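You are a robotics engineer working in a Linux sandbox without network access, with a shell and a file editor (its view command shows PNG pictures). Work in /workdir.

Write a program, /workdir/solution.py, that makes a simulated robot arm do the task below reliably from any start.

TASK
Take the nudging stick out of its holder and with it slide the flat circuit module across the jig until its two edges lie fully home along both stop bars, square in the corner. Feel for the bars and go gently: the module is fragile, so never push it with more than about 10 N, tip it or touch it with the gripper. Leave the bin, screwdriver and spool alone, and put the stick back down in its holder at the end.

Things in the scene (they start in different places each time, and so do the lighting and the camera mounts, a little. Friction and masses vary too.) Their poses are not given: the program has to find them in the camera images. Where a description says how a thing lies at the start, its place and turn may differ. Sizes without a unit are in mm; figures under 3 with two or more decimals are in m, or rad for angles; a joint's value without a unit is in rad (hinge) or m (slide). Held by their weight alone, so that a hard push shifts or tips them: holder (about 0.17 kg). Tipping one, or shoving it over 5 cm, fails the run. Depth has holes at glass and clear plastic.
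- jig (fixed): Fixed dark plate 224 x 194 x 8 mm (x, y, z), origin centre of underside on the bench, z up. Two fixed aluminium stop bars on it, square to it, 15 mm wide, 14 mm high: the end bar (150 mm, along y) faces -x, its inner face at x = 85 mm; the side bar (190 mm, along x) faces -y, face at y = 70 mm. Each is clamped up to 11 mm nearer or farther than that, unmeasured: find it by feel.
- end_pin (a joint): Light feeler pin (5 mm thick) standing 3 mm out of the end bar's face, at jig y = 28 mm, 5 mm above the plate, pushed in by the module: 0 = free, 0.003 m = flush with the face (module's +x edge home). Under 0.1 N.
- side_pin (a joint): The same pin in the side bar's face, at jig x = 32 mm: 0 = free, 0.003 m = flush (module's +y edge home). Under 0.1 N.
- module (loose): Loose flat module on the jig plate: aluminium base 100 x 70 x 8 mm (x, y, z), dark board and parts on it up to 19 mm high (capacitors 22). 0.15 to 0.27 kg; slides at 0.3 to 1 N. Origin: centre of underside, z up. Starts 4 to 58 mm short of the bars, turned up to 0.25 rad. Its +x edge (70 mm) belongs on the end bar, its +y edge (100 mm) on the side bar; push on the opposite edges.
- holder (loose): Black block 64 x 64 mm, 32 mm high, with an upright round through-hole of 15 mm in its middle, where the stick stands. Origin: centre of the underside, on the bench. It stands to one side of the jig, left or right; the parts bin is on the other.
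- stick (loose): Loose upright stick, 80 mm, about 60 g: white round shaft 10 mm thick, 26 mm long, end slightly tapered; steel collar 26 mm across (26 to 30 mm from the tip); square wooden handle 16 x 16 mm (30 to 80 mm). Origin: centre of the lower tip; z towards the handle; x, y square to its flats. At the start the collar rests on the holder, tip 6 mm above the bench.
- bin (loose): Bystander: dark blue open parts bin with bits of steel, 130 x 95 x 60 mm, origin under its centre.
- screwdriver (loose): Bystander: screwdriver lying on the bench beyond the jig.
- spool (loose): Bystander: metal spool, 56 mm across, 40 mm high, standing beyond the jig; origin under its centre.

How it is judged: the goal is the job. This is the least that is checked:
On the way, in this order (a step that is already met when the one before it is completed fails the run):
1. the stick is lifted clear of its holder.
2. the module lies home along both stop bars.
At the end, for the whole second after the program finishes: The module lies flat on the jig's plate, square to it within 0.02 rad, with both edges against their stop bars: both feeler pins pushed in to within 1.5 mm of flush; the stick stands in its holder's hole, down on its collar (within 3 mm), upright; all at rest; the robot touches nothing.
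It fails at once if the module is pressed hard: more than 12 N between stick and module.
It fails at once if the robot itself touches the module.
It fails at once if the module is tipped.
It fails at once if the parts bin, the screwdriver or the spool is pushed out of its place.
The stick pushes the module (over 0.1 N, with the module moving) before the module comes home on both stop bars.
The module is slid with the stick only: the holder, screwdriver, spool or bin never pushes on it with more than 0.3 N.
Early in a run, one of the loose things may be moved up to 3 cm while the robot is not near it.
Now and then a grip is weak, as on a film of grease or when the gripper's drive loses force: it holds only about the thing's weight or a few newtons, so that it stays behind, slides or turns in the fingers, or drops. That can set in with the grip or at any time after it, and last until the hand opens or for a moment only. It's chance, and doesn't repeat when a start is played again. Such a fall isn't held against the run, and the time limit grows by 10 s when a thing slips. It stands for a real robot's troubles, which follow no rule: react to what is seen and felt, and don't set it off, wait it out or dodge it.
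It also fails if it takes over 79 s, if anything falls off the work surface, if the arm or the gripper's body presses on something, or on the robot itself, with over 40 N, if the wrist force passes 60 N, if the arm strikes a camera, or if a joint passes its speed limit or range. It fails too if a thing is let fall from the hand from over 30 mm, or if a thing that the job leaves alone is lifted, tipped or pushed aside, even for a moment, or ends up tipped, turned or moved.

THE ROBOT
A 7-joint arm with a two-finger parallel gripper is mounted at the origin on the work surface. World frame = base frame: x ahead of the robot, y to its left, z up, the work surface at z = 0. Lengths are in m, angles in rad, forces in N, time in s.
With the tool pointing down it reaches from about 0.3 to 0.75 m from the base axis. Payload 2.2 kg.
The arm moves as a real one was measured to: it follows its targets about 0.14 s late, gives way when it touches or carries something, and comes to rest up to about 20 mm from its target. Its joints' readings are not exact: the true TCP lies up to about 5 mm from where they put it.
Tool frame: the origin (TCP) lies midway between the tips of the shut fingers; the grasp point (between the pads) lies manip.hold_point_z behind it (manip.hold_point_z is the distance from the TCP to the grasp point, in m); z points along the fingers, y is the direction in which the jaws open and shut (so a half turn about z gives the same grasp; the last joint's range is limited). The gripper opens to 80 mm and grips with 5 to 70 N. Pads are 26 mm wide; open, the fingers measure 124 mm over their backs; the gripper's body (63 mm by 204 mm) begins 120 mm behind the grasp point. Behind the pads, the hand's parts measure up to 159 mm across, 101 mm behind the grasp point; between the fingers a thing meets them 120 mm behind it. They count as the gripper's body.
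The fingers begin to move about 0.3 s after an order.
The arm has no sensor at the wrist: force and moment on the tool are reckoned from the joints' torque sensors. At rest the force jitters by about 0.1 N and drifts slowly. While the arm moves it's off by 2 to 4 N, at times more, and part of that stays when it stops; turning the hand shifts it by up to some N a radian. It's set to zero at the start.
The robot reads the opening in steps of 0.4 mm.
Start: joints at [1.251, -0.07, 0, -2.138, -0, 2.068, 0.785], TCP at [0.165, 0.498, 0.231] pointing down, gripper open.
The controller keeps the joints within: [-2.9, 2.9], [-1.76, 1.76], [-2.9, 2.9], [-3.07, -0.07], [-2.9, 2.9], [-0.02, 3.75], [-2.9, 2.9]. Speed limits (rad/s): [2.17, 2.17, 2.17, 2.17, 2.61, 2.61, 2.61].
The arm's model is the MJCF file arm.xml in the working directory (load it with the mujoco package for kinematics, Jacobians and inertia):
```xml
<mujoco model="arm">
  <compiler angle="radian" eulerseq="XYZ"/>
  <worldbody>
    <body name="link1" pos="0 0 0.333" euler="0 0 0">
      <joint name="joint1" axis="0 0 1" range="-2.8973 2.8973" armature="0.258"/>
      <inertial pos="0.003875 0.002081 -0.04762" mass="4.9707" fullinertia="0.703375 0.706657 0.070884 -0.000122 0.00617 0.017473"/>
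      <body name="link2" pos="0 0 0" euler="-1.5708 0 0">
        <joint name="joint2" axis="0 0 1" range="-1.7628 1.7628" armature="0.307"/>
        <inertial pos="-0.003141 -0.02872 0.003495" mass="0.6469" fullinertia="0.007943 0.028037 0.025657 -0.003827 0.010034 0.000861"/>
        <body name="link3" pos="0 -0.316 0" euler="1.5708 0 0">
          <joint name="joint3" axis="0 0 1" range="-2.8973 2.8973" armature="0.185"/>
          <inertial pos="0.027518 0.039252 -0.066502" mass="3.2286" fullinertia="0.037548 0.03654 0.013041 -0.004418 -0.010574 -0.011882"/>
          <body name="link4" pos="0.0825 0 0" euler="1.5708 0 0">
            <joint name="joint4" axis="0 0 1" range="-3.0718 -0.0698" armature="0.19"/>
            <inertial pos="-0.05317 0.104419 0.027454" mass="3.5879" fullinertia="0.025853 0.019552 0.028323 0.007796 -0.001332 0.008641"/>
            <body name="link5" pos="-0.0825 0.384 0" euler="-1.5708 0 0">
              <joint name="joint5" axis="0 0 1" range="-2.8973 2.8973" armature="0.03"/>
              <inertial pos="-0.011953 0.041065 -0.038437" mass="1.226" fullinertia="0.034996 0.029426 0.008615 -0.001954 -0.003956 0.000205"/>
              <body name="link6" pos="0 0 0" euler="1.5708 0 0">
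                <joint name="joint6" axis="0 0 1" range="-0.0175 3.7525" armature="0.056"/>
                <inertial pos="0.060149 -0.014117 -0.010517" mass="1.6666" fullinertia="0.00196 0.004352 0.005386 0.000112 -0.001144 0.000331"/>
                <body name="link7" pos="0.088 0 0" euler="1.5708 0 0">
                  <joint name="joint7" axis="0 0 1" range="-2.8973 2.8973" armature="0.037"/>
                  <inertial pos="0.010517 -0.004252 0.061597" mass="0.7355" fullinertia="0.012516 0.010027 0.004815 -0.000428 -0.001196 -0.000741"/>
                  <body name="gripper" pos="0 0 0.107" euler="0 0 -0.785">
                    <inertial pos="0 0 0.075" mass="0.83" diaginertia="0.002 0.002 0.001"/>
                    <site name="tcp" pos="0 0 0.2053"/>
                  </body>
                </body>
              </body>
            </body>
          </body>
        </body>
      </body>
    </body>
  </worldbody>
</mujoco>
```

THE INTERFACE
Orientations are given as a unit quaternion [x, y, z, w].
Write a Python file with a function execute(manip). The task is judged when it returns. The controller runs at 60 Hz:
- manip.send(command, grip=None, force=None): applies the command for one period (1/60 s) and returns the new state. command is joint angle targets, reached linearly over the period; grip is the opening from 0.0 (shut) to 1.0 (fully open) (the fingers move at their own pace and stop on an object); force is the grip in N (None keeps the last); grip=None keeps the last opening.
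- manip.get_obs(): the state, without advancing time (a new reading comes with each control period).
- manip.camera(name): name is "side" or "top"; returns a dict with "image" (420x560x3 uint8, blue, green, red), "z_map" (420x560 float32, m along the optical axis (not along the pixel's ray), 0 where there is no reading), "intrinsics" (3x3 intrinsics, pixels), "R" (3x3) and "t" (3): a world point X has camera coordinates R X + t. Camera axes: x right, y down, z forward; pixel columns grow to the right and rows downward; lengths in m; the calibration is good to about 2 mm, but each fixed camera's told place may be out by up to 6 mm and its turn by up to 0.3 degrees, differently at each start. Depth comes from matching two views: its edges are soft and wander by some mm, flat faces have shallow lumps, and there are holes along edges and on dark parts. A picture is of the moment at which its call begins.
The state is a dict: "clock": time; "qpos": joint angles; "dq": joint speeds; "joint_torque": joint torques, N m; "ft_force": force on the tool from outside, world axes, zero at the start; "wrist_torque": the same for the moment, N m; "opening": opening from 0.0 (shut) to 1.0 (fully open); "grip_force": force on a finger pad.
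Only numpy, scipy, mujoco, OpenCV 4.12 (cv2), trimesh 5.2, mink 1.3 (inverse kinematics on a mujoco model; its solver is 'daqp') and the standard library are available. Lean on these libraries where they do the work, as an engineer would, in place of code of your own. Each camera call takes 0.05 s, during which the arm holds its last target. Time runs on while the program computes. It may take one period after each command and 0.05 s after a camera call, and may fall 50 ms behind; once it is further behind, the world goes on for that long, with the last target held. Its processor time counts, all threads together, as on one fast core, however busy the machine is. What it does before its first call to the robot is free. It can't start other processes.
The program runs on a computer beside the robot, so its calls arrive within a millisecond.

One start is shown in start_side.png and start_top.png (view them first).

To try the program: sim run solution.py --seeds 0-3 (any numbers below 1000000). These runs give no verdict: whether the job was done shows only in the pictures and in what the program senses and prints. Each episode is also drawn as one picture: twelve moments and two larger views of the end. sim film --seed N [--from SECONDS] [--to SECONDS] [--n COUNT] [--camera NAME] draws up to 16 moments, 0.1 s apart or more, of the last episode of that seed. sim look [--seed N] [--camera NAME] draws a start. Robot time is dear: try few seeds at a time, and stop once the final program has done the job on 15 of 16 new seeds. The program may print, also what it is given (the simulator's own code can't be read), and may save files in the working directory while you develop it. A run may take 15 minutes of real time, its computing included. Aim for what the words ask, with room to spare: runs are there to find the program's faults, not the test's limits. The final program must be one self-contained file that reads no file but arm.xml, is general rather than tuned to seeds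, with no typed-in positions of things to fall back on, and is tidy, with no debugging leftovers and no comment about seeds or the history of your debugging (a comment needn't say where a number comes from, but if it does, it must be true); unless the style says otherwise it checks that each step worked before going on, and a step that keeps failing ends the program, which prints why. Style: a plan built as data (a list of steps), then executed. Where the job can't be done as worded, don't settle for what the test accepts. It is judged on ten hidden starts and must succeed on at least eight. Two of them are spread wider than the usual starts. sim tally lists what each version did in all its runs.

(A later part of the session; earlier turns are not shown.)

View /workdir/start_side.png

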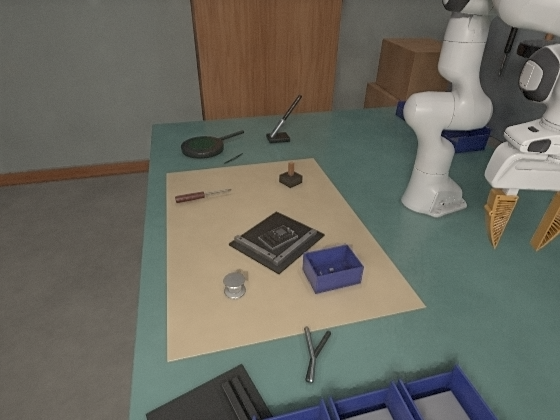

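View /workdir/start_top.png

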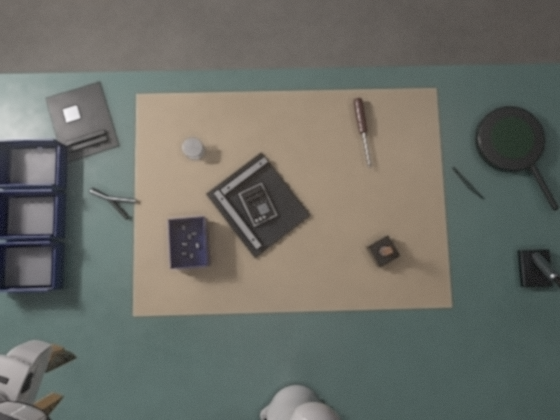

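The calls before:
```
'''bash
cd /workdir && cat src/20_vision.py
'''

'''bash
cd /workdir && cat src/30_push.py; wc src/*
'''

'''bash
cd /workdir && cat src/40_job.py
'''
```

```text
# ---------------------------------------------------------------- cameras

class Camera:
    """A fixed camera, with its told pose corrected so that the bench is level at z = 0."""

    def __init__(self, manip, name, blur):
        self.manip, self.name, self.blur = manip, name, blur
        shot = self.capture(3)
        self.intrinsics, self.rot = shot["intrinsics"], shot["R"]
        self.centre = -shot["R"].T @ shot["t"]
        rows, cols = np.indices(self.depth.shape)
        self.rays = np.stack([cols, rows, np.ones_like(cols)], -1) @ np.linalg.inv(self.intrinsics).T
        self.level()
        self.backdrop = self.image

    def capture(self, count):
        """Average a few pictures into self.image and self.depth."""
        shots = [self.manip.camera(self.name) for _ in range(count)]
        self.image = np.mean([shot["image"] for shot in shots], axis=0, dtype=np.float32)
        depths = np.array([shot["z_map"] for shot in shots])
        self.depth = depths.sum(0) / np.maximum((depths > 0).sum(0), 1).astype(np.float32)
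        return shots[0]

    def cloud(self, stride=1):
        """World points and colours of the pixels that have a depth."""
        depth, rays, image = (a[::stride, ::stride] for a in (self.depth, self.rays, self.image))
        valid = depth > 0
        return (rays[valid] * depth[valid, None]) @ self.rot + self.centre, image[valid]

    def level(self):
        points, _ = self.cloud(2)
        points = points[(abs(points[:, 0] - 0.5) < 0.27) & (abs(points[:, 1]) < 0.45)]
        basis, plane = np.c_[points[:, :2], np.ones(len(points))], np.zeros(3)
        for band in (0.02, 0.008, 0.005, 0.004, 0.004):
            near = abs(points[:, 2] - basis @ plane) < band
            plane = np.linalg.lstsq(basis[near], points[near, 2], rcond=None)[0]
        self.rot = self.rot @ Rotation.from_rotvec([plane[1], -plane[0], 0]).as_matrix()
        self.centre = self.centre - UP * (plane @ [*self.centre[:2], 1])

    def project(self, points):
        image = (np.asarray(points) - self.centre) @ (self.intrinsics @ self.rot).T
        return image[..., :2] / image[..., 2:]

    def unhidden(self, point, slack):
        """Mask of the pixels that show nothing nearer than the point, give or take the slack."""
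        hidden = (self.depth > 0) & (self.depth < self.rot[2] @ (point - self.centre) - slack)
        return cv2.dilate(hidden.astype(np.uint8), np.ones((7, 7))) == 0

    def overhead(self, frame, half_size, cell, height):
        """Height and grey maps (rows along the frame's y) of a level patch about the frame."""
        xs, ys = (np.arange(-round(half / cell), round(half / cell) + 1) * cell for half in half_size)
        grid = np.stack(np.broadcast_arrays(xs, ys[:, None], height), -1)
        pixels = self.project(frame(grid)).astype(np.float32)
        depth = np.where(self.depth > 0, self.depth, cv2.medianBlur(cv2.dilate(self.depth, None), 5))
        heights = np.where(depth > 0, self.centre[2] + depth * (self.rays @ self.rot[:, 2]), 0)
        maps = (heights.astype(np.float32), cv2.cvtColor(self.image, cv2.COLOR_BGR2GRAY))
        return [cv2.remap(m, pixels, None, cv2.INTER_LINEAR) for m in maps], grid


def search(maps, grid, templates, radius, yaws, allowed=None):
    """Best (x, y, yaw, score) of a pattern in overhead maps; templates(x, y) gives one per map."""
    cell = grid[0, 1, 0] - grid[0, 0, 0]
    n = int(radius / cell)
    y, x = np.mgrid[-n:n + 1, -n:n + 1] * cell
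    best = (0, 0, 0, -np.inf)
    for yaw in yaws:
        c, s = np.cos(yaw), np.sin(yaw)
        score = sum(cv2.filter2D(m, -1, (t / abs(t).sum()).astype(np.float32), borderType=cv2.BORDER_REPLICATE)
                    for m, t in zip(maps, templates(c * x + s * y, c * y - s * x)))
        if allowed is not None:
            score = np.where(allowed, score, -np.inf)
        at = np.unravel_index(score.argmax(), score.shape)
        if score[at] > best[3]:
            best = (*grid[at][:2], yaw, score[at])
    return best


def outside(x, y, size):
    """How far points lie outside a centred rectangle; negative inside."""
    return np.maximum(abs(x) - size[0] / 2, abs(y) - size[1] / 2)


def contrast(inner, outer):
    return inner / inner.sum() - outer / outer.sum()


# ---------------------------------------------------------------- fitting solids to pictures

@dataclass
class Solid:
    """A convex solid. Each face (vertex indices) has its own shade; without faces it has one."""
    vertices: np.ndarray
    faces: tuple = ()


BOX_FACES = ([4, 5, 7, 6], [0, 1, 5, 4], [2, 3, 7, 6], [0, 2, 6, 4], [1, 3, 7, 5])


def box(frame, size, bottom=0.0, faces=BOX_FACES):
    corners = np.array([(x, y, z) for z, y, x in product((0, 1), (-0.5, 0.5), (-0.5, 0.5))])
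    return Solid(frame(corners * size + bottom * UP), faces)


def sheet(frame, size):
    """A level rectangle."""
    return Solid(frame([(x * size[0], y * size[1], 0) for x, y in product((-0.5, 0.5), repeat=2)]))


def cylinder(frame, radius, bottom, top, faceted=False):
    angles = np.arange(12) * np.pi / 6
    facets = [[i, (i + 2) % 12, (i + 2) % 12 + 12, i + 12] for i in range(0, 12, 2)] if faceted else ()
    return Solid(frame([(radius * np.cos(a), radius * np.sin(a), z) for z in (bottom, top) for a in angles]), facets)


def stick_solids(stick):
    """Shaft, collar and handle."""
    return [cylinder(stick, SHAFT_RADIUS, 0.0015, SHAFT_END, faceted=True),
            cylinder(stick, COLLAR_RADIUS, SHAFT_END, COLLAR_END),
            box(stick, (HANDLE_WIDTH, HANDLE_WIDTH, STICK_LENGTH - COLLAR_END), COLLAR_END)]


def finger_solids(hand, gap, camera):
    """The far finger and the near finger."""
    fingers = [Solid(hand([(x * half_width, side * (gap / 2 + back * thickness), -behind)
                           for behind, half_width, thickness in FINGER_SECTIONS for back in (0, 1) for x in (-1, 1)]),
                     ([0, 1, 9, 8], [0, 2, 10, 8], [1, 3, 11, 9])) for side in (1, -1)]
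    return fingers if hand.inverse()(camera.centre)[1] < 0 else fingers[::-1]


class Patch:
    """Chosen pixels of a camera's picture, to be explained by solids in front of a background.

    The background is a smooth shading, added to the camera's first picture if use_backdrop is set.
    Gamma 2.2 undoes the camera's curve, so that blur does not shift edges; 1 gives glints less say.
    """

    def __init__(self, camera, mask, weights=(1, 1, 1), use_backdrop=False, gamma=2.2):
        rows, cols = np.nonzero(mask)
        if len(rows) < 30:
            raise StepFailed(f"the {camera.name} camera cannot see the place to be measured")
        self.camera = camera
        self.pixels = np.array([cols, rows], np.float32)
        self.colours, known = (170 * (image[rows, cols] / 170) ** gamma * np.float32(weights)
                               for image in (camera.image, camera.backdrop))
        self.known = known * use_backdrop
        u, v = (self.pixels - self.pixels.min(1)[:, None]) / (np.ptp(self.pixels, axis=1)[:, None] + 1)
        knots = np.linspace(0, 1, 2 if use_backdrop else 4)
        self.background = np.array([np.maximum(1 - abs(u - a) / knots[1], 0) * np.maximum(1 - abs(v - b) / knots[1], 0)
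                                    for a, b in product(knots, knots)])

    def cover(self, corners):
        """The share of each pixel that the blurred convex hull of the image points covers."""
        hull = cv2.convexHull(corners.astype(np.float32))[:, 0]
        edges = np.roll(hull, -1, axis=0) - hull
        normals = edges[:, ::-1] * np.float32([-1, 1]) / (np.hypot(*edges.T)[:, None] + 1e-9)
        depth = normals @ self.pixels - (normals * hull).sum(1)[:, None]
        widths = (normals @ hull.T - (normals * hull).sum(1)[:, None]).max(1)
        inside, slope = depth.min(0), np.float32(1.7 / self.camera.blur)
        return expit(inside * slope) - expit((inside - widths.min()) * slope)

    def residual(self, solids):
        """What the solids, listed from back to front and shaded to suit, leave unexplained."""
        clear, layers, ridge = np.ones(self.pixels.shape[1], np.float32), [], []
        for solid in solids[::-1]:
            corners, middle = self.camera.project(solid.vertices), solid.vertices.mean(0)
            outline = self.cover(corners)
            layers.append(outline * clear)
            ridge.append(0.01)
            for face in solid.faces:
                a, b, _, c = solid.vertices[face]
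                normal = np.cross(b - a, c - a)
                if (normal @ (a - middle)) * (normal @ (self.camera.centre - a)) > 0:
                    layers.append(self.cover(corners[face]) * clear)
                    ridge.append(1.0)
            clear = clear * (1 - outline)
        basis = np.vstack([*layers, self.background * clear]).astype(float)
        wanted = self.colours - self.known * clear[:, None]
        shades = np.linalg.solve(basis @ basis.T + np.diag(ridge + [0.01] * len(self.background)), basis @ wanted)
        return wanted - basis.T @ shades


def around(camera, solids, margin):
    """Mask of the pixels within a margin (in pixels) of the solids."""
    mask = np.zeros(camera.depth.shape, np.uint8)
    for solid in solids:
        cv2.fillConvexPoly(mask, cv2.convexHull(camera.project(solid.vertices).round().astype(np.int32)), 1)
    shape = cv2.getStructuringElement(cv2.MORPH_ELLIPSE, (2 * abs(margin) + 1,) * 2)
    return (cv2.dilate if margin > 0 else cv2.erode)(mask, shape) > 0


def fit(patches, scene, guess, spread, rounds=8):
    """Adjust the parameters of scene(parameters, camera), known to about `spread`, to the patches.

    Returns them and the remaining root mean square colour error.
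    """
    guess, spread = np.asarray(guess, float), np.asarray(spread, float)

    def errors(scaled):
        parts = [patch.residual(scene(guess + scaled * spread, patch.camera)).ravel() for patch in patches]
        return np.concatenate([*parts, 20 * scaled])

    def slopes(scaled):
        base = errors(scaled)
        return np.transpose([(errors(scaled + step) - base) / 0.02 for step in 0.02 * np.eye(len(guess))])

    result = least_squares(errors, np.zeros(len(guess)), slopes, loss="soft_l1", f_scale=15,
                           max_nfev=rounds, xtol=0.01, ftol=1e-3)
    return guess + result.x * spread, np.sqrt(np.mean(result.fun ** 2))


# ---------------------------------------------------------------- finding things

@dataclass
class Layout:
    """The jig in the world; the bars' faces and the module's (x, y, yaw) in the jig's frame."""
    jig: Frame
    faces: np.ndarray
    module: np.ndarray
    portrait: np.ndarray = None  # the module as first seen, clear of the bars

    def corners(self):
        signs = np.array([(1, 1, 0), (1, -1, 0), (-1, 1, 0), (-1, -1, 0)])
        return Frame.flat(*self.module)(signs * MODULE / 2)[:, :2]

    def gaps(self):
        """Distance from each bar to the module's nearest corner."""
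        return self.faces - self.corners().max(0)

    def shortfall(self):
        """Distance of the module's centre from home, towards each bar."""
        return self.faces - MODULE[:2] / 2 - self.module[:2]

    def seems_home(self):
        return self.shortfall().max() < SEEN_GAP and abs(self.module[2]) < SEEN_ANGLE

    def bar_tops(self):
        end, side = self.faces + BAR_WIDTH / 2
        bars = (end, BAR_MIDDLES[0], np.pi / 2), (BAR_MIDDLES[1], side, 0)
        return [sheet(self.jig * Frame.flat(*bar, PLATE[2] + BAR_HEIGHT), (length, BAR_WIDTH))
                for bar, length in zip(bars, BAR_LENGTHS)]

    def module_top(self):
        """The top of the module's base, and the four bright strips of it that the board leaves bare."""
        top = self.jig * Frame.flat(*self.module, PLATE[2] + MODULE[2])
        x, y = (MODULE[:2] - MODULE_RIM) / 2
        return [sheet(top, MODULE),
                *(sheet(top * Frame.flat(sign * x, 0, 0), (MODULE_RIM, MODULE[1])) for sign in (1, -1)),
                *(sheet(top * Frame.flat(0, sign * y, 0), (MODULE[0], MODULE_RIM)) for sign in (1, -1))]


def bench_maps(top, height):
    """Overhead maps of the bench within the arm's reach; brightness is relative to the bench's."""
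    (heights, grey), grid = top.overhead(Frame.flat(0.52, 0, 0), (0.34, 0.56), 0.004, height)
    return heights, grey / np.median(grey), grid + [0.52, 0, 0]


def find_jig(top):
    """The jig, with its bars located and the module not yet."""
    heights, grey, grid = bench_maps(top, PLATE[2])
    plate_like = (heights > 0.004) & (heights < 0.035)

    def plate(x, y):
        edge = outside(x, y, PLATE)
        return [contrast((edge < 0) & (edge > -0.04), (edge > 0) & (edge < 0.016))]

    *pose, score = search([np.float32(plate_like)], grid, plate, 0.17, np.arange(0, np.pi, 0.08))
    if score < 0.25:
        raise StepFailed("the jig is not in sight")

    def plate_scene(p, camera):
        return [box(Frame.flat(*p), PLATE, faces=())]

    def bars(pose):
        (heights, _), grid = top.overhead(Frame.flat(*pose), PLATE[:2] / 2, 0.001, PLATE[2] + BAR_HEIGHT)
        faces, rise = np.zeros(2), 0.0
        for axis, (image, along) in enumerate(((heights, grid[0, :, 0]), (heights.T, grid[:, 0, 1]))):
            profile = np.convolve(np.percentile(image[30:-30], 20, axis=0), np.ones(15) / 15, "same")
            profile[abs(along - BAR_WIDTH / 2 - BAR_FACES[axis]) > 0.016] = 0
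            faces[axis], rise = along[profile.argmax()] - BAR_WIDTH / 2, rise + profile.max()
        return rise, Layout(Frame.flat(*pose), faces, np.zeros(3))

    outline = plate_scene(pose, top)
    rim = around(top, outline, 4) & ~around(top, outline, -3)
    pose, _ = fit([Patch(top, rim)], plate_scene, pose, (0.004, 0.004, 0.04))
    layout = max((bars(pose + [0, 0, half]) for half in (0, np.pi)), key=lambda found: found[0])[1]
    mask = around(top, layout.bar_tops(), 2) & around(top, plate_scene(pose, top), -2)
    faces, _ = fit([Patch(top, mask, gamma=1)], lambda p, camera: replace(layout, faces=p).bar_tops(),
                   layout.faces, (0.003, 0.003))
    DBG("bars", layout.faces, faces)
    return replace(layout, faces=(faces + layout.faces) / 2)


def portrait(top, jig, pose):
    """The picture, in 1 mm cells, of the board and parts of a module at the pose."""
    return top.overhead(jig * Frame.flat(*pose), MODULE[:2] / 2 - 0.005, 0.001, PLATE[2] + 0.015)[0][1]


def find_module(top, layout):
    """The layout with the module located: first by its bright rim, later by its portrait, as bars hide the rim."""
    (heights, grey), grid = top.overhead(layout.jig, (0.14, 0.13), 0.002, PLATE[2] + MODULE[2])
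    free = (grid[..., :2] < layout.faces).all(-1) & (outside(grid[..., 0], grid[..., 1], PLATE) < -0.003)
    raised = np.clip((heights - PLATE[2]) / MODULE[2], 0, 1) * free
    bright = np.clip(grey / np.median(grey[free]) - 1, 0, 1) * free

    def module(x, y):
        edge = outside(x, y, MODULE)
        return [contrast(edge < 0, (edge > 0) & (edge < 0.010)),
                contrast(abs(edge + 0.002) < 0.002, abs(abs(edge + 0.002) - 0.006) < 0.002)]

    allowed = (grid[..., :2] < layout.faces - MODULE[:2] / 2 + 0.004).all(-1)
    *pose, score = search([np.float32(raised), np.float32(bright)], grid, module, 0.075,
                          np.arange(-0.75, 0.76, 0.05), allowed)
    hidden = np.mean(heights[np.linalg.norm(grid[..., :2] - pose[:2], axis=-1) < 0.06] > 0.12)
    if score < 0.3 or hidden > 0.05 or np.mean(heights[free] > 0.12) > 0.25:
        raise StepFailed("the module is not in sight on the jig")

    if layout.portrait is not None:
        (_, view), _ = top.overhead(layout.jig * Frame.flat(*pose), (0.065, 0.05), 0.001, PLATE[2] + 0.015)
        middle, view_middle = ((np.array(image.shape[::-1]) - 1) / 2 for image in (layout.portrait, view))
        try:
            match, warp = cv2.findTransformECC(layout.portrait, view, np.float32(np.c_[np.eye(2), view_middle - middle]),
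                                               cv2.MOTION_EUCLIDEAN, (cv2.TERM_CRITERIA_COUNT, 30, 0))
        except cv2.error:
            match = 0
        DBG("match", match)
        if match < 0.6:
            return replace(layout, module=np.array(pose))
        found = Frame.flat(*pose) * Frame.flat(*(warp @ [*middle, 1] - view_middle) * 0.001, bearing(warp[:, 0]))
        return replace(layout, module=np.r_[found.pos[:2], found.yaw])

    bars, pose = layout.bar_tops(), np.array(pose)
    usable = ~around(top, bars, 2) & top.unhidden(layout.jig.pos, 0.1)
    for _ in range(2):
        frame = layout.jig * Frame.flat(*pose, PLATE[2] + MODULE[2])
        parts = [sheet(frame, (0.088, 0.054)), box(frame * Frame.flat(-0.04, 0.01, 0), (0.012, 0.04, 0.012))]
        mask = around(top, [sheet(frame, MODULE)], 2) & ~around(top, parts, 0) & usable
        pose, _ = fit([Patch(top, mask, gamma=1)], lambda p, camera: replace(layout, module=p).module_top() + bars,
                      pose, (0.003, 0.003, 0.05), rounds=5)
    return replace(layout, module=pose, portrait=portrait(top, layout.jig, pose))


def spot_holder(top):
    """Rough (x, y, yaw) of the holder: a dark square block of its height."""
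    heights, grey, grid = bench_maps(top, HOLDER[2])
    block = (heights > 0.6 * HOLDER[2]) & (heights < 0.12)
    dark_top = (abs(heights - HOLDER[2]) < 0.006) & (grey < 0.7)

    def holder(x, y):
        edge = outside(x, y, HOLDER)
        return [contrast(edge < 0, (edge > 0) & (edge < 0.016)), np.float32((edge < -0.003) & (edge > -0.015))]

    *pose, score = search([np.float32(block), np.float32(dark_top)], grid, holder, 0.07,
                          np.arange(0, np.pi / 2, 0.1), np.hypot(grid[..., 0], grid[..., 1]) < 0.8)
    DBG("holder", score)
    if score < 0.75:
        raise StepFailed("the holder is not in sight")
    return np.array(pose)


def holder_solids(pose, stick_yaw):
    """The holder and, unless stick_yaw is None, the collar and handle of the stick standing in it."""
    solids = [box(Frame.flat(*pose), HOLDER)]
    if stick_yaw is None:
        return solids + [cylinder(Frame.flat(*pose), HOLE_RADIUS, HOLDER[2], HOLDER[2])]
    return solids + stick_solids(Frame.flat(*pose[:2], stick_yaw, SEATED_TIP))[1:]


def fit_holder(camera, pose, stick_yaw, usable=True):
    for margin in (5, 3):
        mask = around(camera, holder_solids(pose, stick_yaw), margin) & camera.unhidden(np.r_[pose[:2], 0], 0.15)
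        pose, _ = fit([Patch(camera, mask & usable)], lambda p, camera: holder_solids(p, stick_yaw), pose,
                      (0.004, 0.004, 0.1), rounds=5)
    return pose


def follow_holder(side, pose, in_front):
    """The empty holder's pose in the side camera, allowing for its having been moved a few cm."""
    (heights, grey), grid = side.overhead(Frame.flat(*pose[:2], 0), (0.09, 0.09), 0.002, HOLDER[2])
    dark_top = (abs(heights - HOLDER[2]) < 0.006) & (grey < 0.7 * np.percentile(grey, 70))
    x, y, yaw, score = search([np.float32(dark_top)], grid, lambda x, y: [np.float32(outside(x, y, HOLDER) < 0)],
                              0.046, pose[2] + np.arange(-0.45, 0.46, 0.15))
    DBG("follow", x, y, yaw - pose[2], score)
    if score < 0.4:
        raise StepFailed("the holder is not in sight")
    if np.hypot(x, y) > 0.012:
        pose = np.array([pose[0] + x, pose[1] + y, yaw])
    return fit_holder(side, pose, None, ~around(side, in_front, 2))


def stick_top(top, place):
    """Height of the highest thing that the top camera sees over a place, the robot apart."""
    points, _ = top.cloud()
    heights = points[(np.linalg.norm(points[:, :2] - place[:2], axis=1) < 0.007) & (points[:, 2] < 0.11), 2]
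    return np.percentile(heights, 75) if len(heights) else 0.0


def fit_standing_stick(top, side, holder):
    """(x, y, yaw) of the stick in the holder."""
    patches = [Patch(camera, around(camera, holder_solids(holder, 0.0)[1:], 3)) for camera in (top, side)]

    def scene(p, camera):
        nudge = p[1:3] if camera is top else p[3:5]
        return holder_solids(holder, None)[:1] + holder_solids(holder + [*nudge, 0], p[0])[1:]

    fits = [fit(patches, scene, (yaw, 0, 0, 0, 0), (0.4, *[0.0015] * 4), rounds=5)
            for yaw in holder[2] + np.arange(3) * np.pi / 6]
    found = min(fits, key=lambda result: result[1])[0]
    DBG("stick yaw", found[0] - holder[2], found[1:] * 1e3)
    return np.r_[holder[:2] + found[1:3] / 2, found[0]]


BLUE_FIRST = (1, 0.5, 0.5)  # the orange fingers and the white shaft differ most from the bench in blue


def hand_offset(cameras, hand, gap):
    """Where the cameras see the fingers, less where they are thought to be."""
    offset = np.zeros(3)
    for margin in (5, 3):
        tips = [box(hand.shifted(offset), (0.026, gap + 0.036, 0.045), -0.045)]
        patches = [Patch(camera, around(camera, tips, margin) & camera.unhidden(hand.pos, 0.1), BLUE_FIRST, True)
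                   for camera in cameras]
        offset, error = fit(patches, lambda p, camera: finger_solids(hand.shifted(p), gap, camera),
                            offset, [0.005] * 3, rounds=6)
    DBG("hand", offset * 1e3, error)
    if np.linalg.norm(offset) > 0.02:
        raise StepFailed("the fingers are not seen where they should be")
    return offset


def fit_held_stick(cameras, hand, hold, holder):
    """The stick's frame in the hand's, allowing for its having slid or turned between the pads.

    The stick is shown above the holder, against whose black top the white shaft stands out.
    """
    pivot = (TCP_ON_STICK + 0.012) * UP
    behind = holder_solids(holder, None)

    def slipped(p):
        rot = hold.rot.T @ turn("y", p[2]) @ hold.rot
        return (hold * Frame(pivot - rot @ pivot + p[1] * UP, rot)).shifted(
            p[0] * np.cross([0, 1, 0], hold.rot[:, 2]) + [0, p[3], 0])

    def scene(p, camera):
        far, near = finger_solids(hand.shifted(p[4:]), HANDLE_WIDTH, camera)
        return [*behind, far, *stick_solids(hand * slipped(p)), near]

    def patches(guesses, margin):
        sticks = [stick_solids(hand * slipped(p)) for p in guesses]
        return [Patch(camera, camera.unhidden(hand.pos, 0.1) & around(
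            camera, [solid for stick in sticks for solid in (stick[1:] if camera.name == "top" else stick[:2])],
            margin), BLUE_FIRST) for camera in cameras]

    def best(guesses):
        wide = patches(guesses, 2)
        return min(guesses, key=lambda p: sum(np.sum(patch.residual(scene(p, patch.camera)) ** 2) for patch in wide))

    guess = best([np.array([0, slide, angle, 0, 0, 0, 0])
                  for slide in np.arange(-0.02, 0.021, 0.01) for angle in np.arange(-0.45, 0.46, 0.15)])
    guess = best([guess + [sideways, slide, angle, 0, 0, 0, 0] for slide in (-0.004, 0, 0.004)
                  for sideways in (-0.003, 0, 0.003) for angle in (0, -guess[2] / 2)])
    across = 0.003 if len(cameras) > 1 else 1e-5
    found, error = fit(patches([guess], 4), scene, guess, (0.004, 0.005, 0.08, across, 0.002, 0.002, 0.002))
    DBG("held", guess[1:3], found * [1e3, 1e3, 1, 1e3, 1e3, 1e3, 1e3], slipped(found).pos * 1e3, error)
    return slipped(found)


def find_fallen_stick(top, near, ground):
    """The frame of a stick that lies or stands on its own, found by its wooden handle."""
    def redness(image):
        return (image[..., 2] - image[..., 1]) / (image[..., 2] + image[..., 1] + 30)

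    points = (top.rays * top.depth[..., None]) @ top.rot + top.centre
    distance = np.linalg.norm(points[..., :2] - near[:2], axis=-1)
    low = (top.depth > 0) & (points[..., 2] < 0.125) & (distance < 0.25)
    red, was_red, brightness = redness(top.image), redness(top.backdrop), top.image[..., 2]
    wood = (low & (red > np.percentile(was_red[low], 75) + 0.022) & (red > was_red + 0.022)
            & (brightness > 0.5 * np.percentile(brightness[low], 75)))
    count, labels = cv2.connectedComponents(wood.astype(np.uint8))
    sizes = np.bincount(labels[wood], minlength=count)
    if sizes.max() < 10:
        raise StepFailed("the stick has dropped and is not in sight")
    blob = max(np.flatnonzero(sizes >= 10), key=lambda i: min(sizes[i], 80) / (0.1 + distance[labels == i].mean()))
    handle = points[labels == blob]
    height = np.percentile(handle[:, 2], 75)
    if height > STICK_LENGTH - 0.012:
        crown = handle[handle[:, 2] > height - 0.005].mean(0)
        return Frame.flat(*crown[:2], 0, crown[2] - STICK_LENGTH)

    middle = handle.mean(0)
    axis = np.r_[np.linalg.svd(handle[:, :2] - middle[:2], full_matrices=False)[2][0], 0]
    middle[2] = height - 0.005

    def lying(p, sign):
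        """Resting on its collar and the end of its handle."""
        heading, centre = turn("z", p[2]) @ (sign * axis), middle + [p[0], p[1], 0]
        collar, end = centre - 0.027 * heading, centre + 0.025 * heading
        collar[2], end[2] = rests[sign]
        z = unit(end - collar)
        y = unit(np.cross(UP, z))
        return Frame(end - STICK_LENGTH * z, np.c_[np.cross(y, z), y, z])

    rests = {}
    for sign in (1, -1):
        rest = np.array([ground(middle - 0.027 * sign * axis) + COLLAR_RADIUS,
                         ground(middle + 0.022 * sign * axis) + HANDLE_WIDTH / 2]) - 0.001
        rests[sign] = rest + np.clip(rest.mean(), middle[2] - 0.004, middle[2] + 0.004) - rest.mean()
    both = [solid for sign in rests for solid in stick_solids(lying(np.zeros(3), sign))]
    patch = Patch(top, around(top, both, 3), use_backdrop=True)
    fits = {sign: fit([patch], lambda p, camera: stick_solids(lying(p, sign)), np.zeros(3), (0.003, 0.003, 0.1))
            for sign in rests}
    sign = min(fits, key=lambda key: fits[key][1])
    DBG("fallen", sizes.max(), middle, axis, fits, rests)
    return lying(fits[sign][0], sign)
```

```text
# ---------------------------------------------------------------- planning the pushes

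@dataclass(frozen=True)
class Push:
    """A push towards one bar. Offset and slant count towards the other bar; no offset means steering."""
    axis: int
    offset: float = None
    slant: float = 0.0
    to_bar: bool = True


PAST_SIDE_PIN = Push(0, to_bar=False)
ONTO_SIDE_BAR = Push(1)
# The offset keeps the front corner on the side bar, the slant the rear one.
INTO_CORNER = Push(0, offset=-0.008, slant=0.08)
# Friction can wedge a module askew that is pushed mid-edge, but not one pushed near each end in turn.
SQUARE_UP = (Push(1, offset=0.031), Push(1, offset=-0.031), INTO_CORNER)

# From this x on, the module meets the side pin head-on. Met from the side, the pin could snag it.
COVERS_SIDE_PIN = SIDE_PIN + 0.011 - MODULE[0] / 2


@dataclass
class Stroke:
    """A straight run of the stick's tip, in the jig's frame."""
    push: Push
    start: np.ndarray
    heading: np.ndarray
    length: float
    module: np.ndarray  # the pose expected afterwards
    doubt: float  # how far out that may be, sideways


def steer(layout, axis, distance):
    """Offset and slant that turn the module square over the distance and keep it off the other bar's pin.

    A pushed block turns by (half * (angle - slant) - offset) / (half^2 + friction radius^2) per metre.
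    Also returns the least it should then lie towards the other bar.
    """
    other, half = 1 - axis, MODULE[axis] / 2
    angle = (1 - 2 * axis) * layout.module[2]
    growth = np.exp(distance * half / (half ** 2 + 0.05 ** 2))
    drifted = layout.module[other] - half * angle
    farthest = layout.faces[other] - MODULE[other] / 2 - 0.010
    wanted = min(max(drifted, COVERS_SIDE_PIN + 0.004) if axis == 1 else drifted, farthest)
    slant = np.clip((wanted - drifted) / distance, -0.15, 0.15)
    limit = MODULE[other] / 2 - 0.015
    offset = np.clip(half * (angle * growth / (growth - 1) - slant), -limit, limit)
    balance = slant + offset / half
    left = balance + (angle - balance) * growth
    return offset, slant, drifted + slant * distance + 2 * half * min(left, 0)


def plan_stroke(layout, push, clearance=CLEARANCE):
    axis, other, half = push.axis, 1 - push.axis, MODULE[push.axis] / 2
    module, doubt = np.r_[layout.module[:2], 0], 0.0
    module[axis] = layout.faces[axis] - half if push.to_bar else COVERS_SIDE_PIN + 0.016
    offset, slant = push.offset, push.slant
    if offset is None:
        distance = layout.gaps()[axis] if push.to_bar else module[axis] - layout.module[axis]
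        offset, slant, module[other] = steer(layout, axis, max(distance, 0.003))
        doubt = 0.003 + 0.05 * abs(layout.module[2])

    heading, contact = np.zeros(2), np.zeros(3)
    heading[[axis, other]] = np.cos(slant), np.sin(slant)
    contact[[axis, other]] = -half - SHAFT_RADIUS, offset
    start = Frame.flat(*layout.module)(contact)[:2] - clearance * heading
    length = (module[axis] - half - SHAFT_RADIUS - start[axis]) / heading[axis]
    return Stroke(push, start, heading, length, module, doubt)


def plan_pushes(layout):
    """The pushes to make next: all the way home, or first past the side pin if it is in the way."""
    if plan_stroke(layout, ONTO_SIDE_BAR).module[0] < COVERS_SIDE_PIN:
        return [PAST_SIDE_PIN]
    on_side_bar = layout.shortfall()[1] < SEEN_GAP and abs(layout.module[2]) < SEEN_ANGLE
    return [*([] if on_side_bar else [ONTO_SIDE_BAR]), INTO_CORNER, *3 * SQUARE_UP]


  125   556  3923 src/00_head.py
  221  1217 10880 src/10_arm.py
  515  3201 25774 src/20_vision.py
   79   496  3498 src/30_push.py
  475  2320 23446 src/40_job.py
   21    53   926 src/dbg.py
   10    31   376 src/drop.py
   25    46  1617 src/ex2.py
    9    14   531 src/probe.py
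 1480  7934 70971 total
```

```text
# ---------------------------------------------------------------- the job

SQUARE_HOLD = Frame(TCP_ON_STICK * UP, pointing_down(0))  # the stick in the hand's frame
APPROACH_GAP = 0.044
HANDY_YAW = 0.3  # keeps the last joint in range and the hand the way round it was calibrated


class Job:
    """What is known about the scene, and the steps that act on it."""

    def __init__(self, manip, model):
        self.arm = Arm(manip, model)
        self.top, self.side = Camera(manip, "top", blur=0.95), Camera(manip, "side", blur=0.4)
        self.layout = self.holder = self.terrain = None
        self.lost_at = self.vantages = None  # where the stick left the hand; bearings to look for it from
        self.hold = SQUARE_HOLD
        self.felt_home = False

    # ---- carrying the stick

    def stick(self):
        return self.arm.pose() * self.hold

    def hand_for(self, tip, yaw, symmetry=np.pi):
        """The hand's pose for the stick upright at a place, turned to the equal of yaw nearest HANDY_YAW."""
        return Frame.flat(*tip[:2], HANDY_YAW + wrap(yaw - HANDY_YAW, symmetry), tip[2]) * self.hold.inverse()

    def ground(self, place, radius):
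        """Height of whatever is highest near a place on the bench."""
        tree, heights = self.terrain
        near = heights[tree.query_ball_point(place[:2], radius)]
        height = np.sort(near)[-3] if len(near) > 2 else 0.0
        if outside(*Frame.flat(*self.holder).inverse()(place)[:2], HOLDER) < radius:
            height = max(height, HOLDER[2])
        on_jig = self.layout.jig.inverse()(place)
        if outside(*Frame.flat(*self.layout.module).inverse()(on_jig)[:2], MODULE) < radius:
            height = max(height, PLATE[2] + MODULE_HEIGHT)
        return height

    def lowest_ground(self, place):
        """The least height at which the stick's tip could come to stand near a place."""
        if outside(*Frame.flat(*self.holder).inverse()(place)[:2], HOLDER) < -0.004:
            return SEATED_TIP if np.linalg.norm(place[:2] - self.holder[:2]) < 0.011 else HOLDER[2]
        return PLATE[2] if outside(*self.layout.jig.inverse()(place)[:2], PLATE) < -0.004 else 0.0

    def rise(self, height=CARRY_HEIGHT):
        """Straight up until the stick's tip, or the empty hand over a standing stick, is at the height."""
        lowest = self.stick().pos[2] if self.arm.has_stick else self.arm.pose().pos[2] - STICK_LENGTH + 0.022
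        if lowest < height - 0.003:
            self.arm.move_by((height - lowest + self.arm.pose().pos[2] - self.arm.goal.pos[2]) * UP)

    def carry(self, place, yaw):
        """Carry the stick, upright and clear of everything, to above a place; yaw None suits a slanting hand."""
        path = [swing(self.stick().pos, place, share) for share in np.linspace(0, 1, 12)]
        height = max(CARRY_HEIGHT, *(self.ground(point, 0.025) + 0.010 for point in path))
        self.rise(height)
        if yaw is None:
            hand = self.leaning_hand(np.r_[place[:2], height])
            if np.linalg.norm(hand.pos - self.arm.goal.pos) > 0.03:
                self.arm.move(hand.shifted(0.03 * UP))
            self.arm.move(hand)
        else:
            self.arm.move(self.hand_for(np.r_[place[:2], height], yaw))

    def leaning_hand(self, tip):
        """The quickest pose for a slanting hand that has the stick upright and in the side camera's sight."""
        wrist = bearing(self.hold.inverse().rot @ -UP)
        away = bearing(tip - self.side.centre)
        poses = [Frame.flat(*tip[:2], away + aside - wrist, tip[2]) * self.hold.inverse()
                 for aside in np.arange(-1.6, 1.61, 0.4)]
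        obstacles = self.obstacles(tip)
        return min(poses, key=lambda hand: np.inf if hand_touches(hand, HANDLE_WIDTH, obstacles) else self.arm.cost(hand))

    def showing_place(self):
        """Over the holder, on the side camera's side of the hole."""
        hole = np.r_[self.holder[:2], 0]
        return hole + 0.018 * unit((self.side.centre - hole) * [1, 1, 0]) + CARRY_HEIGHT * UP

    def showing_stick(self):
        return self.arm.has_stick and np.linalg.norm(self.stick().pos - self.showing_place()) < 0.008

    def over_hole(self, place):
        return np.linalg.norm(place[:2] - self.holder[:2]) < 0.006

    def hand_leans(self):
        return self.hold.rot[2, 2] > -np.cos(0.3)

    def lift_out(self):
        """Lift until the fingers would be clear of a stick that stayed behind, and see if it has slid."""
        self.rise(SEATED_TIP + STICK_LENGTH - TCP_ON_STICK + 0.008)
        self.arm.settle()
        self.side.capture(2)
        slide = (fit_held_stick([self.side], self.arm.pose(), self.hold, self.holder).pos - self.hold.pos)[2]
        if slide > 0.006:
            self.hold = self.hold.shifted(slide * UP)

    def inspect_hold(self):
        """Show the stick over the holder; measure how it is held and where the holder is now."""
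        if self.over_hole(self.stick().pos) and self.stick().pos[2] < HOLDER[2] and not self.hand_leans():
            self.lift_out()
        for _ in range(3):
            place = self.showing_place()
            along_jaws = bearing(self.side.centre - place) - np.pi / 2
            self.carry(place, None if self.hand_leans() else along_jaws)
            self.arm.settle()
            cameras = [self.side, self.top] if self.hand_leans() else [self.side]
            for camera in cameras:
                camera.capture(2)
            hand = self.arm.pose()
            in_front = stick_solids(hand * self.hold) + finger_solids(hand, HANDLE_WIDTH, self.side)
            seen = follow_holder(self.side, self.holder, in_front)
            DBG("holder moved", (seen - self.holder) * 1e3)
            if np.linalg.norm((seen - self.holder)[:2]) > 0.001:
                self.holder = seen
            self.hold = fit_held_stick(cameras, hand, self.hold, self.holder)
            if Rotation.from_matrix(self.hold.rot @ SQUARE_HOLD.rot.T).magnitude() < 0.12:
                self.hold = Frame(self.hold.pos, SQUARE_HOLD.rot)
            if self.showing_stick():
                return

    def held_well(self):
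        slide = self.hold.pos - SQUARE_HOLD.pos
        return abs(slide[0]) < 0.009 and -0.007 < slide[2] < 0.018 and self.hold.rot[2, 2] < -np.cos(0.15)

    # ---- the holder

    def hover_pose(self):
        """Beside the holder, leaning back so that the top camera sees both it and the fingers."""
        facing = Frame.flat(*self.holder[:2], 0.6 * bearing(self.holder))
        outboard = np.sign(bearing(self.holder) - bearing(self.layout.jig.pos))
        poses = []
        for back, aside in ((0.075, 0), (0.05, 0.075), (0.015, 0.11)):
            place = facing([-back, aside * outboard, 0.115])
            sight = facing.rot.T @ (self.top.centre - place)
            lean = 0.48 + np.arctan2(-sight[0], sight[2])
            poses.append((Frame(place, facing.rot @ turn("y", -lean) @ pointing_down(0)), 20 * aside))
        return min(poses, key=lambda option: self.arm.cost(option[0]) + option[1])[0]

    def look_at_holder(self):
        self.arm.jaws = APPROACH_GAP
        self.rise()
        self.arm.move(self.hover_pose())
        self.arm.settle()
        self.top.capture(2)
        self.side.capture(2)

    def stick_in_holder(self):
        return abs(stick_top(self.top, self.holder) - SEATED_TIP - STICK_LENGTH) < 0.010

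    def grasp_standing(self, tip, yaw):
        self.hold, self.arm.jaws = SQUARE_HOLD, APPROACH_GAP
        grasp = self.hand_for(tip, yaw, np.pi / 2)
        self.arm.move(grasp.shifted((STICK_LENGTH - TCP_ON_STICK + 0.016) * UP))
        self.arm.move(grasp)
        self.arm.settle()
        self.arm.close()
        DBG("gap", self.arm.gap)

    def seat_stick(self):
        """Feel the held stick down into the holder's hole and let it go there."""
        sight = unit((self.side.centre - np.r_[self.holder[:2], 0]) * [1, 1, 0])
        across, yaw = np.cross(UP, sight), (self.arm.goal * self.hold).yaw
        tries = [(0, 0), (1, 0), (-1, 0), (0, 1), (0, -1), (2, 0), (-2, 0), (1, 1), (1, -1), (-1, 1), (-1, -1)]
        for index, (a, b) in enumerate(tries):
            place = np.r_[self.holder[:2], HOLDER[2] + 0.005] + 0.0035 * (a * sight + b * across)
            hand = Frame.flat(*place[:2], yaw, place[2]) * self.hold.inverse()
            self.arm.move(hand.shifted(0.004 * UP) if index == 0 else hand)
            self.arm.settle()
            self.arm.feel(-UP, self.stick().pos[2] - HOLDER[2] + 0.007)
            if self.stick().pos[2] < HOLDER[2] - 0.0055:
                depth = self.stick().pos[2] - SEATED_TIP
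                seated = self.arm.feel(-UP, depth + 0.010, brisk=depth - 0.006)
                DBG("seat", index, self.stick().pos[2] - SEATED_TIP)
                if seated and self.stick().pos[2] < SEATED_TIP + 0.005:
                    self.arm.move(self.arm.pose())
                    self.arm.open_to(0.030)
                    return
            self.rise(place[2])
        raise StepFailed("the stick does not go down into the holder's hole")

    # ---- steps

    def survey(self):
        self.top.capture(3)
        self.layout = find_module(self.top, find_jig(self.top))
        self.holder = spot_holder(self.top)
        points, _ = self.top.cloud()
        on_module = Frame.flat(*self.layout.module).inverse()(self.layout.jig.inverse()(points))
        points[outside(on_module[:, 0], on_module[:, 1], MODULE) < 0.005, 2] = PLATE[2]
        points[np.linalg.norm(points[:, :2] - self.holder[:2], axis=1) < 0.055, 2] = 0
        points = points[(points[:, 2] < 0.12) & (np.linalg.norm(points[:, :2] - [0.5, 0], axis=1) < 0.55)]
        self.terrain = cKDTree(points[:, :2], balanced_tree=False), points[:, 2]
        DBG("survey", self.holder, self.layout.jig.pos, self.layout.jig.yaw, self.layout.faces, self.layout.module)

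    def take_stick(self):
        if not self.arm.has_stick:
            for _ in range(2):
                self.look_at_holder()
                before, self.holder = self.holder, spot_holder(self.top)
                if np.linalg.norm((self.holder - before)[:2]) < 0.012:
                    break
            self.holder = fit_holder(self.top, self.holder, self.holder[2])
            if not self.stick_in_holder():
                raise StepFailed("the stick is not standing in its holder")
            seen = fit_holder(self.side, self.holder, self.holder[2])
            self.side.centre[:2] += (self.holder - seen)[:2]
            stick = fit_standing_stick(self.top, self.side, self.holder)
            self.side.centre[:2] += (stick - self.holder)[:2]
            self.holder[:2] = stick[:2]
            DBG("holder", self.holder, seen - self.holder, stick_top(self.top, self.holder))
            self.arm.recalibrate(hand_offset([self.top, self.side], self.arm.pose(), self.arm.gap))
            self.grasp_standing(np.r_[stick[:2], SEATED_TIP], stick[2])
        if not self.showing_stick():
            self.inspect_hold()
        if not self.held_well():
            self.seat_stick()
            raise StepFailed("the stick sat badly in the fingers")

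    def look_at_module(self):
        """Locate the module, with the hand out of the way at the holder."""
        if self.felt_home and not self.arm.has_stick:
            self.look_at_holder()
        elif not self.showing_stick():
            self.take_stick()
        self.top.capture(3)
        try:
            self.layout = find_module(self.top, self.layout)
        except StepFailed:  # the arm may be hiding it
            self.rise(0.075)
            self.arm.move_by(0.1 * unit(np.r_[self.holder[:2], 0] - self.layout.jig.pos))
            self.top.capture(3)
            self.layout = find_module(self.top, self.layout)
        DBG("module", self.layout.shortfall() * 1e3, self.layout.module, self.layout.faces)

    def slide_module(self):
        if not self.felt_home:
            self.look_at_module()
            if plan_pushes(self.layout) == [PAST_SIDE_PIN]:
                self.make_pushes([PAST_SIDE_PIN])
                self.look_at_module()
            self.make_pushes(plan_pushes(self.layout))
            if not self.felt_home:
                raise StepFailed("the module has not come to rest on both bars")
        self.look_at_module()
        if not self.layout.seems_home():
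            self.felt_home = False
            gaps = (1000 * self.layout.shortfall()).round(1)
            raise StepFailed(f"the module is {gaps} mm from the bars, turned by {self.layout.module[2]:.3f} rad")

    def make_pushes(self, pushes):
        """Make the pushes in turn, until one into the corner gains next to nothing on the one before."""
        known, felt, last, level = self.layout, set(), None, None
        for push in pushes:
            stroke = plan_stroke(known, push, CLEARANCE + (last.doubt if last else 0))
            if last is None:
                level = self.come_down(stroke)
            else:
                self.go_round(last, stroke, level)
            miss = self.push(stroke, gently=0.005 if push.axis in felt else 0.012)
            if push is INTO_CORNER and push.axis in felt and abs(miss) < LAST_NUDGE:
                self.felt_home = True
                DEV_PROBE(self, level, known)
                return
            if push.to_bar:
                felt.add(push.axis)
                correction = miss * np.eye(3)[push.axis]
                known, last = replace(known, module=stroke.module - correction, faces=known.faces - correction[:2]), stroke

    def stroke_yaw(self, stroke):
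        """The jaws face along the push, so that it cannot turn the stick between the pads."""
        return self.layout.jig.yaw + (1 - stroke.push.axis) * np.pi / 2

    def come_down(self, stroke):
        """Touch the plate near the stroke's start; returns the height at which the tip skims it."""
        spot = self.layout.jig([*np.maximum(stroke.start, 0.005 - PLATE[:2] / 2), PLATE[2]])
        self.carry(spot, self.stroke_yaw(stroke))
        self.arm.move(self.hand_for(spot + 0.017 * UP, self.stroke_yaw(stroke)))
        touched = self.arm.feel(-UP, 0.029, brisk=0.009)
        level = self.stick().pos[2]
        DBG("plate", level - PLATE[2])
        if not touched or level > PLATE[2] + 0.0055:
            raise StepFailed("the stick did not find the plate beside the module")
        self.arm.move(self.hand_for(np.r_[spot[:2], level + SKIM_HEIGHT], self.stroke_yaw(stroke)))
        return level + SKIM_HEIGHT

    def go_round(self, last, stroke, level):
        """Skim along the module, and if need be round its free corner, to the start of the next stroke."""
        jig, axis, now = self.layout.jig, stroke.push.axis, self.arm.goal * self.hold
        end = self.hand_for(jig([*stroke.start, level]), self.stroke_yaw(stroke))
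        if axis != last.push.axis:
            corner = jig.inverse()(now.pos)[:2]
            corner[axis] = stroke.start[axis]
            self.arm.move(self.hand_for(jig([*corner, level]), (now.yaw + (end * self.hold).yaw) / 2))
        self.arm.move(end)

    def push(self, stroke, gently):
        """Make one stroke, its last part gently, and back off. Returns how far short of the plan it ended."""
        jig, push = self.layout.jig, stroke.push
        heading = jig.rot @ [*stroke.heading, 0]

        def remaining():
            return stroke.length - (jig.inverse()(self.stick().pos)[:2] - stroke.start) @ stroke.heading

        self.arm.wait(0.1)
        if push.to_bar:
            stopped = self.arm.feel(heading, remaining() + 0.018, brisk=remaining() - gently)
        else:
            stopped = self.arm.feel(heading, remaining(), brisk=remaining() - 0.002)
        miss = remaining()
        DBG("stroke", push.axis, stopped, round(miss * 1e3, 2), jig.inverse()(self.stick().pos), self.arm.gap)
        self.layout = replace(self.layout, module=stroke.module)
        lead = (self.arm.goal.pos - self.arm.pose().pos) @ heading
        self.arm.move_by(-(lead + CLEARANCE + stroke.doubt / 2) * jig.rot[:, push.axis])
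        if stopped != push.to_bar or miss > 0.011:
            raise StepFailed(f"a push ended {1000 * abs(miss):.0f} mm from where it should")
        return miss

    def return_stick(self):
        if self.arm.has_stick:
            if not self.showing_stick():
                self.inspect_hold()
            self.seat_stick()
        self.look_at_holder()
        DBG("end", stick_top(self.top, self.holder))
        if not self.stick_in_holder():
            raise StepFailed("the stick is not standing in its holder")

    # ---- when the grip weakens

    def recover_grip(self):
        """Ends with the stick either well held or standing in its holder."""
        DBG("WEAK", self.arm.gap, self.arm.obs["grip_force"], self.stick().pos)
        if self.arm.has_stick and self.arm.held_gap is None:
            self.land_stick()
        if not self.arm.has_stick:
            self.fetch_stick()
        if self.arm.has_stick:
            self.arm.held_gap = self.arm.gap
            self.inspect_hold()
            if not self.held_well():
                self.seat_stick()

    def land_stick(self):
        """Stop, sink with the sliding stick until it stands on something, and grip it anew."""
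        tip = (self.arm.goal * self.hold).pos + self.arm.braking()[1]
        highest, lowest = min(self.ground(tip, 0.008), tip[2]), self.lowest_ground(tip)
        self.arm.stop(sink=max(tip[2] - highest - 0.014, 0))
        if np.linalg.norm(self.arm.lag()) > 0.002:
            self.arm.move(self.arm.pose())
        DBG("landed", highest, lowest, self.arm.gap, self.arm.obs["grip_force"], self.stick().pos)
        if self.arm.has_stick:
            height = self.stick().pos[2]
            self.arm.feel(-UP, height - lowest + 0.002, brisk=height - highest - 0.014 * self.arm.grips_firmly)
            # Until it has been looked at, take the stick to have slid down as far as it could.
            self.hold = self.arm.pose().inverse() * self.stick().shifted((lowest - self.stick().pos[2]) * UP)
        if self.arm.has_stick:
            self.arm.regrip()
        DBG("stood", self.hold.pos, self.arm.gap, self.arm.obs["grip_force"])

    def fetch_stick(self):
        """Find the stick that has left the fingers and, unless it is in its holder, grip it."""
        if self.lost_at is None:
            self.lost_at, self.vantages = self.stick(), cycle((0.6, -0.8))
        self.arm.held_gap = None
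        self.arm.stop()
        self.rise()
        self.arm.jaws, self.hold = APPROACH_GAP, SQUARE_HOLD
        aside = bearing(self.lost_at.pos) + next(self.vantages)
        self.arm.move(Frame(np.array([0.42 * np.cos(aside), 0.42 * np.sin(aside), 0.14]), pointing_down(aside)))
        self.top.capture(3)
        if not self.stick_in_holder():
            self.layout = find_module(self.top, self.layout)
            stick = find_fallen_stick(self.top, self.lost_at.pos, lambda place: self.ground(place, 0.005))
            if stick.rot[2, 2] > 0.9:
                self.grasp_standing(stick.pos, self.lost_at.yaw)
            else:
                self.grasp_lying(stick)
        self.lost_at = None

    def obstacles(self, place):
        """Points on the things round a place, the stick apart."""
        tree, heights = self.terrain
        near = tree.query_ball_point(place[:2], 0.25)
        points = [np.c_[tree.data[near], heights[near]]]
        module = self.layout.jig * Frame.flat(*self.layout.module, PLATE[2])
        for frame, size in ((module, [*MODULE[:2], MODULE_HEIGHT]), (Frame.flat(*self.holder), HOLDER)):
            lattice = np.mgrid[-0.5:0.5:30j, -0.5:0.5:24j, 0.3:1:4j].reshape(3, -1).T
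            points.append(frame(lattice * size))
        return np.vstack(points)

    def grasp_lying(self, stick):
        """Grip the handle with the hand slanting, so that it need not lie flat to stand the stick up."""
        obstacles = self.obstacles(stick.pos)
        obstacles = obstacles[obstacles[:, 2] > stick(0.06 * UP)[2] - 0.005]
        best, best_cost = None, np.inf
        for slant, flip in product((0.8, 0.55, 0.35, 0.2, 1.0, 1.15), (0, np.pi)):
            level = Frame(stick.pos, pointing_down(bearing(stick.rot[:, 2])) @ turn("y", -slant) @ turn("z", flip))
            for lift, gap, along in product((0, 0.003, 0.006), (0.036, 0.025), (0.049, 0.060, 0.070)):
                hand = Frame(stick(along * UP) + lift * UP, level.rot)
                if not hand_touches(hand, gap, obstacles):
                    above = hand.shifted((0.085 - hand.pos[2]) * UP)
                    cost = (max(self.arm.cost(above), self.arm.cost(hand))
                            + 4 * abs(slant - 0.8) + 400 * lift - 60 * gap)
                    if cost < best_cost:
                        best, best_cost = (above, hand, gap), cost
                    break
        if best is None:
            raise StepFailed("the fallen stick lies where the fingers cannot safely get at it")
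        above, hand, self.arm.jaws = best
        DBG("lying", stick.pos, stick.rot[:, 2], hand.pos, hand.rot[:, 2], best[2])
        self.arm.move(above)
        self.arm.move(hand.shifted(0.010 * UP))
        self.arm.settle()
        if self.arm.feel(-UP, 0.010, brisk=0.004):
            self.arm.move(self.arm.pose().shifted(0.001 * UP))
        self.hold = self.arm.pose().inverse() * stick
        self.hold.pos[1] = 0
        self.arm.close()
        DBG("gap", self.arm.gap)
        self.arm.move(above)


def hand_touches(hand, gap, points):
    """Whether any of the points lies in the fingers, on their way to shut, or in the gripper's body."""
    x, y, z = hand.inverse()(points).T
    margin, behind = 0.002, -z
    thickness = np.interp(behind, FINGER_SECTIONS[:, 0], FINGER_SECTIONS[:, 2])
    fingers = (behind > -margin) & (abs(x) < 0.013 + margin) & (abs(y) < gap / 2 + thickness + margin)
    body = (behind > 0.115) & (abs(x) < 0.040) & (abs(y) < 0.110)
    return np.count_nonzero(fingers | body) > 1


@dataclass(frozen=True)
class Step:
    name: str
    action: Callable
    tries: int


PUT_BACK = Step("put the stick back", Job.return_stick, tries=3)
RECOVERY = Step("recover from a weak grip", Job.recover_grip, tries=6)
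PLAN = [
    Step("survey the bench", Job.survey, tries=2),
    Step("take the stick from its holder", Job.take_stick, tries=3),
    Step("slide the module home", Job.slide_module, tries=4),
    PUT_BACK,
]


def run(job, plan):
    """Carry out the steps, recovering from weak grips on the way. False if a step keeps failing."""
    steps, failures = deque(plan), Counter()
    while steps:
        step = steps[0]
        try:
            step.action(job)
            steps.popleft()
        except (StepFailed, GripWeakened) as trouble:
            print(f"Trouble with '{step.name}': {trouble}.")
            if isinstance(trouble, GripWeakened) and step is not RECOVERY:
                step = RECOVERY
                steps.appendleft(step)
            failures[step] += 1
            if failures[step] == step.tries:
                print(f"Giving up: too much trouble with '{step.name}'.")
                return False
    return True


def execute(manip):
    job = Job(manip, mujoco.MjModel.from_xml_path("arm.xml"))
    if run(job, PLAN):
        print("Done: the module is home and the stick is back in its holder.")
    elif job.arm.has_stick:
        run(job, [replace(PUT_BACK, tries=1)])
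```

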